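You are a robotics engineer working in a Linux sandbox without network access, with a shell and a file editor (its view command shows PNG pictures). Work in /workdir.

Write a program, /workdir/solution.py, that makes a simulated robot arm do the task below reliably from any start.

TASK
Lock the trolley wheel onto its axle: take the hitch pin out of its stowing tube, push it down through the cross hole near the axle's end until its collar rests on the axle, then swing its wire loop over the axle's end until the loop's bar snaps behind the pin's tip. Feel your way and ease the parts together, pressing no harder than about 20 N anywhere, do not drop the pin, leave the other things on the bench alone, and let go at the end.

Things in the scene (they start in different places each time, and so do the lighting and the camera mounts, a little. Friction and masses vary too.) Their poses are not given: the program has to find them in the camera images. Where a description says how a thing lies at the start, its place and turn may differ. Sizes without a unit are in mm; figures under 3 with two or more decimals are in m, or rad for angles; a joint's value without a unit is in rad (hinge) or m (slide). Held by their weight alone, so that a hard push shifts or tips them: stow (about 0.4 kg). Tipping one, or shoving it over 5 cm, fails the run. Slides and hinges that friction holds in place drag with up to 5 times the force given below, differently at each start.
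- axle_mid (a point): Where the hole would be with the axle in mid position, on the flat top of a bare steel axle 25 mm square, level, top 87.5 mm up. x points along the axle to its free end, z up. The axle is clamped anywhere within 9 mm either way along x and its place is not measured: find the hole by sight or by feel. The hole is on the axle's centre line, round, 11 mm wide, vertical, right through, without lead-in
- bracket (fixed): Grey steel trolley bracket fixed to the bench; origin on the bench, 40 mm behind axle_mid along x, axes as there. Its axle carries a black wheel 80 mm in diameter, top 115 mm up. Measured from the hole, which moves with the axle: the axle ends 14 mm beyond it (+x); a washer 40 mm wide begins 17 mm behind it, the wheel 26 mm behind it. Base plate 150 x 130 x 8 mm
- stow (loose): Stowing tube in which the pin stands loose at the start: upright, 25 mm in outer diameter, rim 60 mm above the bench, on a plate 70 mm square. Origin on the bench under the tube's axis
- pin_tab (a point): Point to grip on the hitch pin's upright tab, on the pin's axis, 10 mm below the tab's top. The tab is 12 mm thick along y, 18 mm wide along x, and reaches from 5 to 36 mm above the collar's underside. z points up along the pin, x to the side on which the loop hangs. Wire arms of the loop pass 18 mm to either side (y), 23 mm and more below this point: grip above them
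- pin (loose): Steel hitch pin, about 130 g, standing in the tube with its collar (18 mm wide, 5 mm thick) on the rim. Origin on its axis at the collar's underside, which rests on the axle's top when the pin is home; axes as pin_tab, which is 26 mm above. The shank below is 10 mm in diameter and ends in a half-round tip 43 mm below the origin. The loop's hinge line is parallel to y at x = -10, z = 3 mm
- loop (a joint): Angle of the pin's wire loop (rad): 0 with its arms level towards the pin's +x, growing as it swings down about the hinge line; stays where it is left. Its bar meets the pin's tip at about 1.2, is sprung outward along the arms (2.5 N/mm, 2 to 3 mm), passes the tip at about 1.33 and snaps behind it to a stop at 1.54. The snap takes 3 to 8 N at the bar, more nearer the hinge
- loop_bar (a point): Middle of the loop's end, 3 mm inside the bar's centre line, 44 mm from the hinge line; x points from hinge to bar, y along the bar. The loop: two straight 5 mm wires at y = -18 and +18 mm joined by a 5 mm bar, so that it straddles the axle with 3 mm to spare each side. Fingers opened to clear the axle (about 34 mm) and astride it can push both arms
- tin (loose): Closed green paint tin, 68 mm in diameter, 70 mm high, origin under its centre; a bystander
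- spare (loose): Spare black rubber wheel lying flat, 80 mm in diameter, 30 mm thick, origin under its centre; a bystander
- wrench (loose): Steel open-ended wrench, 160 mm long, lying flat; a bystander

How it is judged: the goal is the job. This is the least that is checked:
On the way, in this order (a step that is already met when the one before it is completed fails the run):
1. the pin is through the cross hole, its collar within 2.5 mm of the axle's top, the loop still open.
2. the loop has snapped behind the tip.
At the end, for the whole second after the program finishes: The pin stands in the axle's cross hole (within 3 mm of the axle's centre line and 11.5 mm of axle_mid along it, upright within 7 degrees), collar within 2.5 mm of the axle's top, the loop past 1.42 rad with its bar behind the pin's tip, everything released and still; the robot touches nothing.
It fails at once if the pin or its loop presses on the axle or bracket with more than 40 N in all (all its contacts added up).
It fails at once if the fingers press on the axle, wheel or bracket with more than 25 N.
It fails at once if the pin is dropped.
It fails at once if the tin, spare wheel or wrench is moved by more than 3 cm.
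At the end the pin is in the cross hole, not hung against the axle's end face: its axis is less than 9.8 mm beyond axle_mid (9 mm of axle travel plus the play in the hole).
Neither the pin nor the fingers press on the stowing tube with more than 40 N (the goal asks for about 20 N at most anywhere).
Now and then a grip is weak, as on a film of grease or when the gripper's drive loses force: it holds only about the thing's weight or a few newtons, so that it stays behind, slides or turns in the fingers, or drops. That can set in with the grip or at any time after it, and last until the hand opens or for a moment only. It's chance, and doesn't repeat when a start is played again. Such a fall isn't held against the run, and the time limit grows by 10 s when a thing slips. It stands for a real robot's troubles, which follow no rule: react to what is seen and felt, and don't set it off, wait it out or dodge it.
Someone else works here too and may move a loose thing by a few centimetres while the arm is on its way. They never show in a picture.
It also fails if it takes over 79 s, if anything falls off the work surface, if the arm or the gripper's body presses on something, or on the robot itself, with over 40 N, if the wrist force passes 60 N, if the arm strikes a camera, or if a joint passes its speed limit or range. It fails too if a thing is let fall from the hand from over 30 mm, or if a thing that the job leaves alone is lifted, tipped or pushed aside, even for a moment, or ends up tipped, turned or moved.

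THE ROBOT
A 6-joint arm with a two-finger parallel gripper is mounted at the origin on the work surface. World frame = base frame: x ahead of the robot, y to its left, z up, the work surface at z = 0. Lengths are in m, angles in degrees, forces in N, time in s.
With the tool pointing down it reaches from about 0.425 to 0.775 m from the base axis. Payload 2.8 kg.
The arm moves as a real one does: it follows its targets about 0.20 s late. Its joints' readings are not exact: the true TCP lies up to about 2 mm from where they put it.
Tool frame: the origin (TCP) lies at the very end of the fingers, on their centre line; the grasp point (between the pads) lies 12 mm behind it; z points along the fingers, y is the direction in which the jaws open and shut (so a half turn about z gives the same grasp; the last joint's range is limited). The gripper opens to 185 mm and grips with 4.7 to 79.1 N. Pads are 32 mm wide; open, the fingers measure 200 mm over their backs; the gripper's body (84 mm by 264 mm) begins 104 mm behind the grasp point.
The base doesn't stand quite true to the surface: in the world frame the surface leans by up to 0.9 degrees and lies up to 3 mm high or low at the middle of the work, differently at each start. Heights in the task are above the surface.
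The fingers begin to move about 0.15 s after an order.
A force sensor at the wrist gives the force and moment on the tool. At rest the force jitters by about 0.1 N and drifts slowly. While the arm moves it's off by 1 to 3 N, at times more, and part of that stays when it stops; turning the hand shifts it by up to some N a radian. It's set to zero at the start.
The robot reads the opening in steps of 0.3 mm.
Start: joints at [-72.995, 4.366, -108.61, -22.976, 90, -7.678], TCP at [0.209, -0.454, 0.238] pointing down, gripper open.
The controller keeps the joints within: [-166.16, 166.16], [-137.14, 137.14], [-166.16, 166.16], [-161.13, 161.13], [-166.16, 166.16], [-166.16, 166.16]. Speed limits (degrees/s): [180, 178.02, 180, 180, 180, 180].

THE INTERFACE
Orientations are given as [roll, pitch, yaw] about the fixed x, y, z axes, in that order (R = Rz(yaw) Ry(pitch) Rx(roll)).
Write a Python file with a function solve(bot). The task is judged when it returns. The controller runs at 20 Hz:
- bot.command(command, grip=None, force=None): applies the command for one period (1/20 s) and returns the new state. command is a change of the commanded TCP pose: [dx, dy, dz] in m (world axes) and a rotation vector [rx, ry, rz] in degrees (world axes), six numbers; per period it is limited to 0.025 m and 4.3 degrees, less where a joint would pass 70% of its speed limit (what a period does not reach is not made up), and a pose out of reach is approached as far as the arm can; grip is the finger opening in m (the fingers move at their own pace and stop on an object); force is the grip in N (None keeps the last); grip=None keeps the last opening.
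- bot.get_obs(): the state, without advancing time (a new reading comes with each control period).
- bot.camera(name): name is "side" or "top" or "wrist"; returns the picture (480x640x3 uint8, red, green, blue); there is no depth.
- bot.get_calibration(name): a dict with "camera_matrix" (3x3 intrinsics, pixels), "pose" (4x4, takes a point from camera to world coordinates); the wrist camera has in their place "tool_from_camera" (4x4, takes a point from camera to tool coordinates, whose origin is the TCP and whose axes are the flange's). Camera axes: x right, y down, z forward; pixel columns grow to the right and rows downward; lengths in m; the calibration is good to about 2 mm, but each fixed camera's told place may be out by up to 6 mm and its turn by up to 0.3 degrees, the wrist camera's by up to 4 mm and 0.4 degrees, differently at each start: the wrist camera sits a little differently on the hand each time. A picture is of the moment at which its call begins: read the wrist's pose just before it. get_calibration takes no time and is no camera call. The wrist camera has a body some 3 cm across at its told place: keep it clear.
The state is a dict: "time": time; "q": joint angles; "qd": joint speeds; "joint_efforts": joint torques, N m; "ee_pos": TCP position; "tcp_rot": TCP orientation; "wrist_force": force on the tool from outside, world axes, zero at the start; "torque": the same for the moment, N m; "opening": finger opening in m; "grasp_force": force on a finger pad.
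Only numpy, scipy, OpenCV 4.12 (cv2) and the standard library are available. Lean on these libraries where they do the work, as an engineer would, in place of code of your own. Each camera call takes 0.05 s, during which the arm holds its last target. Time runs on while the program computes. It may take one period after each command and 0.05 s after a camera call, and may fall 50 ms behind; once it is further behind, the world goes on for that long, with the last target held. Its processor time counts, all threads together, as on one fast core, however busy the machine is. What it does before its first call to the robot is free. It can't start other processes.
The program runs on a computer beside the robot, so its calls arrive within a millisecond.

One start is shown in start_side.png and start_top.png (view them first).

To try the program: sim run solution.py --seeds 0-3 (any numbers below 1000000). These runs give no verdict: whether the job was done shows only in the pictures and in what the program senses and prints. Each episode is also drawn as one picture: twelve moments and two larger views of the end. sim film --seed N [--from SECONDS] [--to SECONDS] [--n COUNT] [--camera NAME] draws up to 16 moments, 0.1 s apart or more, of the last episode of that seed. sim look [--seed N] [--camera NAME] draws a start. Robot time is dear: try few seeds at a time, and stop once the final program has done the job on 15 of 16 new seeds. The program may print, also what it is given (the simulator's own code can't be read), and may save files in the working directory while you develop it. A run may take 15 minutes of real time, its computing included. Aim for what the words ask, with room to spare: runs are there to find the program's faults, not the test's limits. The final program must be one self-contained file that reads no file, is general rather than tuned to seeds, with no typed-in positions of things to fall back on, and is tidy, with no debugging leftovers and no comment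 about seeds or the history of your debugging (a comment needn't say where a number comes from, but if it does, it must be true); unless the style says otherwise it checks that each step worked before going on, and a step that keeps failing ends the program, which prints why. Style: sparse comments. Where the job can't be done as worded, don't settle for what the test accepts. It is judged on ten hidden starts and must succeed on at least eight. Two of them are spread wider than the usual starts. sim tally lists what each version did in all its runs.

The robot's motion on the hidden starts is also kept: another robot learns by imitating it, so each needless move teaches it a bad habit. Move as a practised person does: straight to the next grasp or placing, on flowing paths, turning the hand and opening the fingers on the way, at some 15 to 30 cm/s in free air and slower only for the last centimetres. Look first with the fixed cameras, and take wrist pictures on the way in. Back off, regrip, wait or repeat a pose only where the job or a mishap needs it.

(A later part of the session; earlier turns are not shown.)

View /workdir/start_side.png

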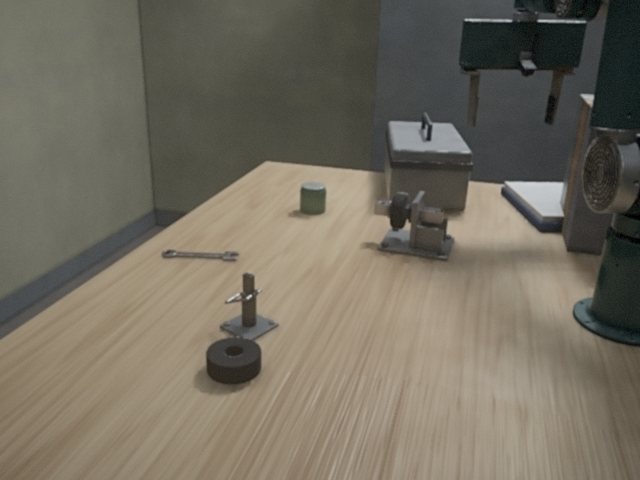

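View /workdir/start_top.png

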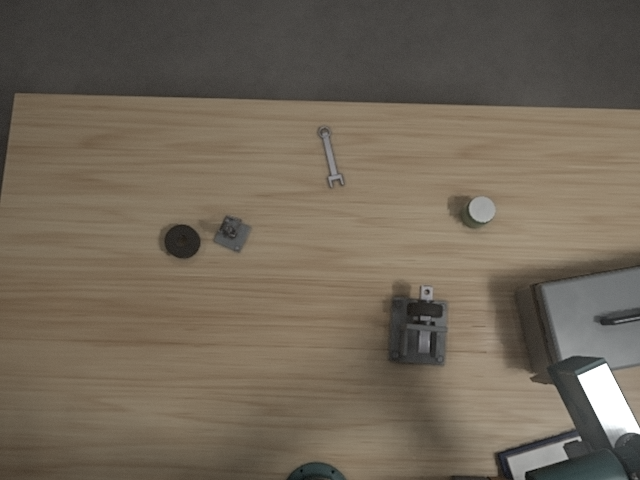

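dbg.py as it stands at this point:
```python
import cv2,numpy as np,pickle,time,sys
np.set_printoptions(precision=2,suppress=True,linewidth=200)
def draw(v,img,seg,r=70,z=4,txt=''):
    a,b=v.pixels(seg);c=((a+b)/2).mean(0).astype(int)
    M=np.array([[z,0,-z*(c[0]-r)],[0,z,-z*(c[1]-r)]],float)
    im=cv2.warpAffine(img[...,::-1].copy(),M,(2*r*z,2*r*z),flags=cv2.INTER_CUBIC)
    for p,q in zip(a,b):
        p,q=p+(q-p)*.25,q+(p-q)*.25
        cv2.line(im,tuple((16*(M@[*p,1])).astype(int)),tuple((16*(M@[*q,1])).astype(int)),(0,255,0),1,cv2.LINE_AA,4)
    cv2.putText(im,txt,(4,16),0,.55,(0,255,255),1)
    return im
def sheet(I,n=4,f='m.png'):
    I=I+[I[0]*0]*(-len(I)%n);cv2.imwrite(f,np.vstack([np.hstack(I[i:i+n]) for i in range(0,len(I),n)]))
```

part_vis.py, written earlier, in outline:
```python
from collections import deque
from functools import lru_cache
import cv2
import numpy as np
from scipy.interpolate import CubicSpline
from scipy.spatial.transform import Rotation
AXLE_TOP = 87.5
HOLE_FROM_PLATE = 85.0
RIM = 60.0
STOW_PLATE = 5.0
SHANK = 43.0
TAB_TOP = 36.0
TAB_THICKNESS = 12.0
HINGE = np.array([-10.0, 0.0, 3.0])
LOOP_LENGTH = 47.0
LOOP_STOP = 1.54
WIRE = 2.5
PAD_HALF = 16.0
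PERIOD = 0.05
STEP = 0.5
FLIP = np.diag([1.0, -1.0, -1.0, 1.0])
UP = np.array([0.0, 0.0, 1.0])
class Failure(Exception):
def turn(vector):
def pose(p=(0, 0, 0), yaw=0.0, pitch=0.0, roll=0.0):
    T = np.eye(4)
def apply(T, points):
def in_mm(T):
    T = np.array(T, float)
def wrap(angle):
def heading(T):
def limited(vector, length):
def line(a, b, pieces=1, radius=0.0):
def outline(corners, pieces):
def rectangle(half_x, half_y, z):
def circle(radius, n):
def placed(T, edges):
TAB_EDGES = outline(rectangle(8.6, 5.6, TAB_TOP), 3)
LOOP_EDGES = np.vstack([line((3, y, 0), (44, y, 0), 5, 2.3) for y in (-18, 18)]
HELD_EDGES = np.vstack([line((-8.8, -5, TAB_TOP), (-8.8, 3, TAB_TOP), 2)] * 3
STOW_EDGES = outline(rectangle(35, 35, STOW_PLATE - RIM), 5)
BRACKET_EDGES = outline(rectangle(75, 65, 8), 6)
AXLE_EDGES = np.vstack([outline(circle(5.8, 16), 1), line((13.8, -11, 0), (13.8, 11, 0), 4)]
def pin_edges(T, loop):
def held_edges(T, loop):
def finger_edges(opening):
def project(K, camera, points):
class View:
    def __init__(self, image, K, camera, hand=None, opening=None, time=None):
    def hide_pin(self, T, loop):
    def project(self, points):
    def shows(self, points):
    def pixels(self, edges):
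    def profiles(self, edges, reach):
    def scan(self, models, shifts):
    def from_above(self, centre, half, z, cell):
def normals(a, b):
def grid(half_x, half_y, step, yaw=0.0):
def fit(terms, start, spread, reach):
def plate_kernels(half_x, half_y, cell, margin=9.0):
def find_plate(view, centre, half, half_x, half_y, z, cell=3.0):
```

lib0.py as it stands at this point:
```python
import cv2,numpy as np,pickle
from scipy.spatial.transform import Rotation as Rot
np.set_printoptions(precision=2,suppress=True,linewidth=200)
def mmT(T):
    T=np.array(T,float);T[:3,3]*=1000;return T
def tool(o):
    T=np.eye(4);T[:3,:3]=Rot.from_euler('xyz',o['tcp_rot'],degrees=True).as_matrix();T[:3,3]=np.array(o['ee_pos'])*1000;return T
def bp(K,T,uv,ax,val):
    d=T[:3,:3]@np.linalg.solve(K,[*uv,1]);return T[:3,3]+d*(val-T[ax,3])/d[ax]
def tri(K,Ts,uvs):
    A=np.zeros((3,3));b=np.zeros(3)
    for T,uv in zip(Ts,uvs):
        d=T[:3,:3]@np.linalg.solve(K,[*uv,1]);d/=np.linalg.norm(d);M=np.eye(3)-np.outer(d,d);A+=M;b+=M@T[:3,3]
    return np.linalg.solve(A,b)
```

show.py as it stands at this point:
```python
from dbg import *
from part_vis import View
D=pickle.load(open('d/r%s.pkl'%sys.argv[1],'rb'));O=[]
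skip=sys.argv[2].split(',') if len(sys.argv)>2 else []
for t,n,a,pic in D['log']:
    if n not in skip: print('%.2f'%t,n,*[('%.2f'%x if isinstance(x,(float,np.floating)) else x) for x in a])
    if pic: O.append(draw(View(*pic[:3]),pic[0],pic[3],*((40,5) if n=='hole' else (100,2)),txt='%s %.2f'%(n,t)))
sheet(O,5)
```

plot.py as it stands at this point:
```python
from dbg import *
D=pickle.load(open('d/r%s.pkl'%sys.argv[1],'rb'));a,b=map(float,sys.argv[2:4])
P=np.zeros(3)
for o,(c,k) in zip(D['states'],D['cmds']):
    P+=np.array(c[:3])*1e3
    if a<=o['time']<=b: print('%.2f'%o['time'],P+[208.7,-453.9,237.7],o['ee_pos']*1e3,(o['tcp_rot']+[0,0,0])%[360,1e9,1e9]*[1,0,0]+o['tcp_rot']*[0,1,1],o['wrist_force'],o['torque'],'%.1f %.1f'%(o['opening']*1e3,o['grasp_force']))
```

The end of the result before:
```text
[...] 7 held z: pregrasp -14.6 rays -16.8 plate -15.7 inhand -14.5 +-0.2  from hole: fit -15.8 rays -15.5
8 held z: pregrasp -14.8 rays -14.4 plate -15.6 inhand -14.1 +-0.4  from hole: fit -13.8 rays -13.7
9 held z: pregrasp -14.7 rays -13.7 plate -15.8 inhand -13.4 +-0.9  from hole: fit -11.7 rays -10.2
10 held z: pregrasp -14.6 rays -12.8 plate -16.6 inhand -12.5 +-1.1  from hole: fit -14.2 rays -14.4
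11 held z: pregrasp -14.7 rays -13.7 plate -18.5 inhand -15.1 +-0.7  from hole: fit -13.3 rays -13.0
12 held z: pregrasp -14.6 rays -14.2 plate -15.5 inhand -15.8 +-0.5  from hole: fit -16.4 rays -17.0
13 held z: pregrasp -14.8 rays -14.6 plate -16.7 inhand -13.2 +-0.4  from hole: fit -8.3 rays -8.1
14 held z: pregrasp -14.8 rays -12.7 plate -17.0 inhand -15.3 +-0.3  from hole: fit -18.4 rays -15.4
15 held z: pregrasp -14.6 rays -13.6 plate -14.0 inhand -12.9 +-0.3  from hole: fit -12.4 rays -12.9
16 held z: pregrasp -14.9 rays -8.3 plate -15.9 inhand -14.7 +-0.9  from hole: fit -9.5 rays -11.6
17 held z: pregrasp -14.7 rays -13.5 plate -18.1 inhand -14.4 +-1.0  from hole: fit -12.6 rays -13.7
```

```bash
cd /workdir; cat > zz2.py <<'E'
from dbg import *
from part_vis import *
from lib0 import tool
SIDES=np.vstack([line((-22,y,8-87.5),(-100,y,8-87.5),8) for y in (-65,65)])
R=[]
for n in range(4,18):
    D=pickle.load(open('d/r%s.pkl'%n,'rb'))
    L={l[1]:l for l in D['log']};pin=L['pin'][2][0];hole=L['hole'][2][0];held=L['seat'][2][2]
    def V(name):
        o=[]
        for l in D['log']:
            if l[1]==name:
                im,K,cam,_=l[3];s=[p[1] for p in D['pics'] if p[2] is im][0];v=View(im,K,cam,tool(s)@FLIP,s['opening']*1e3);o.append(v)
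        return o
    Z=[fit([(v,lambda p:held_edges(v.hand@pose(p[:3]),p[3]))],(*held[:3],pin[4]),(1,.3,2.5,.06),8)[0][2] for v in V('held')[3:]]
    true=hole[2]-L['seat'][2][0]+43-held[2]+np.median(Z)
    hv=V('hole')
    for v in hv:v.hide_pin(v.hand@pose(held[:3]),pin[4])
    out=[]
    for v in hv:
        c=apply(np.linalg.inv(pose(hole[:3],hole[3])),v.camera[:3,3]);E=SIDES.copy()
        E[E[:,1]*np.sign(c[1])>0,2::3]-=8*(abs(c[1])>75)
        p,q=fit([(v,lambda p:placed(pose((*hole[:2],p[0]),p[1])@pose((0,p[2],0)),E))],(hole[2],hole[3],0),(4,.02,1.5),7)
        out.append('%5.1f(%.1f y%d %.3f)'%(p[0]-true,q,c[1],p[1]-hole[3]))
    R.append((pin[2]+27.5-true,hole[2]-true))
    print(n,'prior %5.1f fit %5.1f'%R[-1],*out)
print(np.mean(R,0),np.std(R,0),np.std(np.mean(R,1)))
E
python3 zz2.py
```

```text
4 prior  -0.5 fit   0.2  -0.8(0.6 y-173 -0.012)  -1.2(0.6 y-108 -0.006)  -0.7(0.6 y-48 0.004)  -1.1(0.7 y-8 0.006)  -1.3(0.7 y11 0.006)
5 prior   3.2 fit   0.5  -1.7(0.5 y-169 -0.013)  -2.5(0.5 y-112 0.000)   2.5(0.6 y-58 0.012)  -0.7(0.6 y-17 0.008)
6 prior   3.6 fit   1.2   1.8(0.2 y147 0.012)   3.7(0.4 y96 0.020)  -0.5(0.8 y33 -0.012)
7 prior   5.1 fit  -1.3  -5.1(0.5 y188 0.004)  -3.3(0.2 y127 0.005)  -2.3(0.9 y75 -0.001)  -2.0(0.7 y42 -0.012)   3.8(0.7 y26 -0.001)
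8 prior  -0.4 fit   0.3   3.6(0.7 y-253 -0.001)  -1.4(0.4 y-181 -0.010)  -0.8(0.4 y-112 -0.001)  -0.7(0.5 y-49 0.007)  -1.2(0.5 y-8 0.009)
9 prior  -0.5 fit   1.7   2.8(0.6 y80 0.003)  -1.4(0.6 y30 0.006)   1.7(0.6 y21 0.007)
10 prior  -2.8 fit  -1.6   2.9(0.5 y-156 -0.004)   5.1(0.7 y-99 0.001)  -1.8(0.7 y-46 0.000)  -1.6(0.8 y-10 0.002)
11 prior   1.9 fit   1.9   2.3(0.4 y181 0.006)   1.6(0.4 y126 -0.006)   1.9(0.8 y78 0.003)  -0.4(0.7 y45 0.000)
12 prior  -4.0 fit  -0.6   0.2(0.5 y165 0.007)  -1.6(0.3 y119 0.000)  -0.6(0.7 y76 0.010)  -1.6(0.6 y26 0.008)
13 prior   0.4 fit   4.9   4.9(0.0 y-25 0.000)   2.6(0.5 y18 0.004)   2.0(0.6 y20 0.001)   1.5(0.6 y21 0.001)
14 prior  -0.5 fit  -3.1  -3.8(0.6 y33 0.006)  -4.1(0.6 y29 0.002)  -4.0(0.6 y24 0.004)  -4.1(0.6 y20 0.002)
15 prior  -3.8 fit   0.5  -3.9(0.4 y155 0.011)  -2.2(0.3 y103 0.006)   1.2(0.4 y60 -0.009)  -2.0(0.6 y36 0.003)  -2.5(0.6 y24 0.010)
16 prior  -3.5 fit   5.2   6.9(0.4 y-23 -0.006)   1.4(0.6 y15 -0.000)   0.5(0.7 y16 -0.001)   2.1(0.6 y16 -0.003)
17 prior  -2.5 fit   1.8   0.6(0.4 y-125 -0.000)  -0.6(0.7 y-69 0.004)  -0.1(0.8 y-24 0.006)
[-0.31  0.83] [2.78 2.21] 1.6868972699654514
```

```bash
cd /workdir; python3 show.py 14 stow,loop,held | grep -E "ins|seat" | tail -22 | cut -c1-90; python3 plot.py 17 3.7 5.6;  python3 show.py 17 loop,ins | sed -n 1,40p; python3 show.py 16 loop,ins | sed -n 3,14p
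```

View /workdir/m.png

```text
9.47 ins 7.26 13.53 [1.84 3.19 1.02] [0.44 0.45] [-0.01  1.12 -6.27]
9.53 ins 8.47 15.66 [1.6  3.18 0.64] [0.52 0.42] [-0.02  1.27 -7.19]
9.57 ins 9.98 17.94 [1.21 3.2  0.93] [0.53 0.42] [-0.02  1.3  -7.95]
9.62 ins 11.71 20.10 [1.13 3.48 0.72] [0.58 0.44] [-0.06  1.3  -8.39]
9.68 ins 13.68 22.35 [1.88 3.45 0.68] [0.55 0.45] [-0.04  1.32 -8.66]
9.72 ins 15.74 24.60 [1.57 3.63 0.84] [0.59 0.44] [-0.06  1.38 -8.86]
9.78 ins 17.91 26.80 [1.15 3.62 0.51] [0.56 0.43] [-0.02  1.44 -8.89]
9.82 ins 20.06 29.12 [1.79 3.67 0.64] [0.6  0.42] [-0.05  1.49 -9.06]
9.88 ins 22.24 31.39 [0.97 3.24 0.4 ] [0.63 0.5 ] [-0.05  1.45 -9.15]
9.93 ins 24.52 33.75 [1.13 3.19 0.49] [0.58 0.5 ] [-0.    1.44 -9.23]
9.97 ins 26.76 35.67 [1.29 2.81 0.48] [0.58 0.55] [-0.01  1.38 -8.91]
10.03 ins 29.01 37.16 [1.31 2.13 0.07] [0.59 0.57] [-0.02  1.34 -8.15]
10.07 ins 31.20 38.37 [ 1.54  1.78 -0.05] [0.54 0.59] [ 0.02  1.3  -7.17]
10.12 ins 33.22 39.29 [1.51 1.15 0.25] [0.48 0.68] [ 0.07  1.2  -6.08]
10.18 ins 34.89 39.97 [ 1.55  1.27 -0.01] [0.48 0.68] [ 0.06  1.2  -5.07]
10.22 ins 36.34 40.50 [1.24 1.17 0.29] [0.45 0.71] [ 0.09  1.16 -4.16]
10.28 ins 37.44 40.88 [1.26 1.11 0.22] [0.48 0.75] [ 0.07  1.11 -3.44]
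10.32 ins 38.33 41.18 [ 1.34  0.47 -0.17] [0.47 0.75] [ 0.07  1.1  -2.85]
10.38 ins 39.01 41.45 [0.63 0.42 0.09] [0.5  0.77] [ 0.05  1.09 -2.44]
10.43 ins 39.55 41.72 [0.65 0.07 0.04] [0.5  0.81] [ 0.06  1.04 -2.17]
10.47 ins 39.72 42.00 [-0.92  0.2   4.11] [0.77 0.78] [-0.17  1.07 -2.28]
10.47 seat 39.72 [0.77 0.78] [  0.34   0.53 -15.09   0.  ]
3.73 [455.8 -32.9  73.7] [456.01 -33.35  75.14] [180.    -0.04  -6.24] [-1.18 -0.78  0.21] [ 0.06 -0.05 -0.03] 26.5 0.0
3.78 [455.8 -32.9  73.7] [456.03 -33.35  75.  ] [180.    -0.04  -6.23] [-1.13 -1.01  0.17] [ 0.05 -0.07 -0.03] 17.5 0.0
3.83 [455.8 -32.9  73.7] [456.07 -33.36  74.94] [180.    -0.04  -6.23] [-1.25 -0.72  1.72] [ 0.14  0.01 -0.02] 11.9 19.9
3.88 [456.27 -32.93  75.38] [456.12 -33.37  74.93] [180.    -0.05  -6.23] [-1.65 -0.91  2.04] [ 0.1   0.09 -0.03] 11.9 19.9
3.98 [457.89 -33.05  82.38] [456.14 -33.36  74.94] [180.    -0.05  -6.23] [-0.66  0.41  1.1 ] [ 0.16 -0.09 -0.03] 11.9 19.9
4.03 [458.05 -33.06  86.47] [455.43 -33.22  74.56] [180.01   0.09  -6.23] [-0.08 -1.86  0.48] [-0.04 -0.2  -0.02] 11.9 7.8
4.08 [458.14 -33.07  91.1 ] [453.44 -32.78  74.35] [180.05   0.49  -6.23] [-1.53 -0.77 -2.9 ] [ 0.05 -0.07 -0.03] 11.9 7.0
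4.13 [458.2  -33.07  96.35] [453.06 -32.59  76.58] [180.07   0.65  -6.22] [-1.28 -0.51 -1.93] [ 0.1  -0.05 -0.03] 11.9 6.9
4.23 [458.27 -33.08 108.22] [455.05 -32.82  85.28] [180.05   0.43  -6.2 ] [-1.23 -0.52 -0.06] [ 0.07 -0.06 -0.03] 11.9 6.9
4.28 [458.28 -33.08 115.72] [455.43 -32.86  89.43] [180.05   0.4   -6.19] [-0.93 -0.92 -0.98] [ 0.03 -0.1  -0.04] 11.9 6.9
4.33 [458.28 -33.08 123.22] [455.   -32.77  93.98] [180.06   0.53  -6.19] [-1.16 -0.6  -2.04] [ 0.01 -0.05 -0.03] 11.9 6.8
4.38 [458.29 -33.08 130.72] [455.07 -32.77  99.98] [180.06   0.56  -6.19] [-1.02 -0.48 -0.51] [ 0.05 -0.06 -0.03] 5.0 0.0
4.48 [457.86 -33.08 138.78] [456.41 -33.02 114.4 ] [180.04   0.34  -6.18] [-1.2  -1.52  0.48] [ 0.05 -0.07 -0.03] 0.6 0.0
4.58 [457.29 -33.04 139.84] [456.98 -33.14 126.1 ] [180.02   0.19  -6.18] [-1.3  -0.87  0.11] [ 0.06 -0.04 -0.03] 0.3 0.0
4.63 [457.26 -33.04 138.63] [457.09 -33.18 130.54] [180.01   0.12  -6.18] [-0.92 -0.61  0.86] [ 0.06 -0.06 -0.03] 4.7 0.0
4.68 [456.96 -32.9  137.45] [457.04 -33.12 133.68] [180.01   0.08  -6.18] [-1.04 -0.96  0.51] [ 0.06 -0.05 -0.03] 12.2 0.0
4.73 [456.76 -32.81 136.58] [456.95 -33.12 135.56] [180.01   0.06  -6.18] [-1.04 -0.8   0.56] [ 0.07 -0.05 -0.03] 20.9 0.0
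4.83 [456.38 -32.69 135.33] [456.5  -33.04 136.32] [180.01   0.11  -6.03] [-1.19 -1.14 -0.12] [ 0.06 -0.05 -0.02] 35.3 0.0
4.88 [456.3  -32.66 135.09] [456.45 -33.01 136.28] [180.01   0.12  -5.94] [-0.85 -1.02  0.18] [ 0.06 -0.06 -0.03] 37.1 0.0
4.93 [456.22 -32.65 133.1 ] [456.44 -33.04 136.28] [180.01   0.12  -5.84] [-1.2  -1.07 -0.03] [ 0.06 -0.06 -0.02] 37.8 0.0
4.98 [456.11 -32.63 129.36] [456.45 -33.   136.28] [180.02   0.12  -5.74] [-1.26 -0.95 -0.32] [ 0.07 -0.04 -0.03] 37.8 0.0
5.08 [455.77 -32.6  114.89] [458.54 -33.48 136.91] [179.96  -0.32  -5.57] [-0.68 -1.05  1.11] [ 0.04 -0.07 -0.04] 38.1 0.0
5.13 [455.58 -32.56 107.88] [459.22 -33.63 135.26] [179.94  -0.5   -5.5 ] [-1.38 -1.49  1.58] [ 0.05 -0.06 -0.03] 38.1 0.0
5.18 [455.35 -32.51 101.66] [459.63 -33.72 131.05] [179.92  -0.61  -5.44] [-1.08 -1.73  1.66] [ 0.04 -0.08 -0.03] 38.1 0.0
5.23 [455.13 -32.46  96.2 ] [459.14 -33.61 124.56] [179.94  -0.53  -5.39] [-1.28 -0.77  0.87] [ 0.05 -0.06 -0.03] 38.1 0.0
5.33 [454.68 -32.36  86.78] [457.18 -33.19 110.42] [179.98  -0.17  -5.32] [-1.48 -0.86 -0.63] [ 0.05 -0.02 -0.03] 38.1 0.0
5.38 [454.46 -32.31  83.54] [456.7  -33.09 104.93] [179.99  -0.1   -5.3 ] [-1.8  -0.56 -0.26] [ 0.05 -0.02 -0.04] 38.1 0.0
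5.43 [454.24 -32.26  80.89] [456.9  -33.13 100.1 ] [179.98  -0.18  -5.29] [-0.96 -0.76  0.75] [ 0.05 -0.07 -0.04] 38.1 0.0
5.48 [454.02 -32.21  78.78] [456.59 -33.04  95.1 ] [179.98  -0.15  -5.28] [-0.99 -0.75  0.24] [ 0.05 -0.06 -0.03] 38.1 0.0
5.53 [453.8  -32.17  77.13] [456.07 -32.93  90.55] [179.99  -0.1   -5.27] [-1.   -0.65 -0.3 ] [ 0.06 -0.07 -0.04] 38.1 0.0
5.58 [453.67 -32.15  75.88] [455.6  -32.83  86.8 ] [179.99  -0.06  -5.26] [-1.48 -0.64 -0.02] [ 0.05 -0.05 -0.03] 38.1 0.0
0.00 survey [523.96 150.83  87.5   -0.15] [447.   -24.    60.     0.39]
1.23 cal [-1.06 -0.35 -2.66 -0.01] 1.70
1.43 stow 0.63 [455.62 -32.06  60.     0.4 ] 0.81 -0.14 0.45
1.48 pin [455.44 -32.02  58.87  -0.12   0.48   0.4    0.14   0.22] 0.78
1.68 stow 0.74 [456.07 -31.36  58.68   0.39] 0.78 -0.14 0.45
1.73 pin [455.49 -31.34  57.56  -0.12   0.47   0.4    0.32   0.29] 0.77
1.93 stow 0.74 [456.32 -31.01  57.32   0.39] 0.68 -0.14 0.45
1.98 pin [455.42 -31.64  57.8   -0.13   0.46   0.39   0.39   0.32] 0.71
2.18 stow 0.85 [456.3  -31.05  57.54   0.39] 0.59 -0.14 0.45
2.23 pin [455.49 -32.11  58.37  -0.13   0.46   0.4    0.26   0.55] 0.68
2.43 stow 0.89 [456.35 -31.71  58.1    0.39] 0.77 -0.14 0.45
2.48 pin [455.52 -32.45  58.49  -0.12   0.46   0.4    0.02   0.43] 0.66
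2.68 stow 0.83 [455.29 -32.48  58.31   0.4 ] 0.75 -0.14 0.45
2.73 pin [455.77 -32.71  59.19  -0.12   0.46   0.4   -0.06   0.28] 0.65
2.93 stow 0.81 [456.02 -32.01  59.12   0.39] 0.79 -0.07 0.45
2.98 pin [455.94 -33.06  60.27  -0.11   0.46   0.4   -0.1    0.28] 0.68
3.48 close
3.83 gripped [ -0.17   0.28 -14.67] 11.86 19.92
3.88 held [ -0.13   0.18 -14.76  -0.     0.48] 0.72 [ -0.49   0.21 -14.15   0.02   0.44] 0.77 0.59
4.13 held [  1.21   0.13 -14.84  -0.     0.46] 0.74 [  1.38   0.06 -15.91   0.01   0.47] 0.79 0.62
4.38 held [  1.55   0.27 -14.81  -0.     0.42] 0.54 [  2.63   0.23 -16.79  -0.07   0.48] 0.68 0.50
4.38 lost 4.99
4.58 stow 0.79 [455.27 -32.42  59.89   0.4 ] 0.73 -0.07 0.45
4.63 pin [454.99 -32.65  59.62  -0.1    0.45   0.4    0.08   0.08] 0.76
4.83 stow 0.73 [455.19 -32.5   59.53   0.39] 0.86 -0.07 0.45
4.88 pin [455.24 -32.8   60.08  -0.09   0.46   0.4    0.09   0.1 ] 0.75
5.08 stow 0.78 [455.26 -32.34  59.92   0.39] 0.86 -0.07 0.45
5.13 pin [455.16 -32.76  59.87  -0.09   0.45   0.4    0.08   0.15] 0.76
5.33 stow 0.74 [455.23 -32.42  59.73   0.39] 0.86 -0.07 0.45
5.83 close
6.18 gripped [  1.03  -0.16 -14.67] 11.86 20.00
6.23 held [  1.04   0.04 -14.63  -0.     0.47] 0.70 [  1.1    0.07 -14.29  -0.     0.47] 0.70 0.59
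6.48 held [  0.77   0.14 -14.69   0.     0.45] 0.65 [  1.38   0.06 -11.7    0.01   0.46] 0.68 0.61
6.73 held [  0.81   0.05 -14.66   0.     0.46] 0.70 [  1.24   0.06 -12.11   0.01   0.45] 0.74 0.67
6.98 held [  1.32   0.02 -14.7   -0.     0.49] 0.97 [  0.98   0.06 -15.12  -0.01   0.47] 0.98 0.88
7.23 held [  1.27   0.13 -14.73  -0.     0.48] 0.86 [  0.88   0.11 -15.56  -0.01   0.47] 0.87 0.82
7.33 holescan 1.00 0.93 [12.53 -5.49  0.  ]
7.38 hole [537.37 143.38  90.21  -0.15] 1.27
7.48 held [  1.16   0.09 -14.66  -0.     0.48] 0.78 [  1.17   0.09 -14.24  -0.     0.48] 0.79 0.82
7.58 holescan 1.00 0.87 [ 0.34 -0.45  0.  ]
1.40 stow 0.76 [ 600.08 -227.85   59.97   -0.06] 0.40 -0.07 0.45
1.65 stow 0.83 [ 599.93 -225.59   59.97   -0.03] 0.31 0.00 0.25
1.90 stow 0.84 [ 602.04 -226.64   60.02   -0.09] 0.31 0.07 0.45
2.15 stow 0.85 [ 602.16 -226.52   59.95   -0.05] 0.45 0.00 0.65
2.40 stow 0.83 [ 601.68 -226.74   59.7    -0.05] 0.59 0.00 0.45
2.45 pin [ 601.41 -226.54   58.54   -0.      0.48   -0.05   -0.02   -0.05] 0.38
2.65 stow 0.84 [ 601.   -226.78   58.3    -0.05] 0.63 -0.07 0.25
2.70 pin [ 601.03 -227.18   55.28   -0.01    0.27   -0.06   -0.09    0.06] 0.37
2.90 stow 0.79 [ 600.48 -227.2    55.17   -0.05] 0.71 0.00 0.45
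2.95 pin [ 600.26 -227.41   53.73    0.02    0.45   -0.06    0.02    0.21] 0.42
3.15 stow 0.73 [ 599.73 -226.79   53.77   -0.08] 0.69 0.07 0.45
3.20 pin [ 600.39 -227.2    54.33    0.01    0.46   -0.07   -0.13    0.16] 0.46
```

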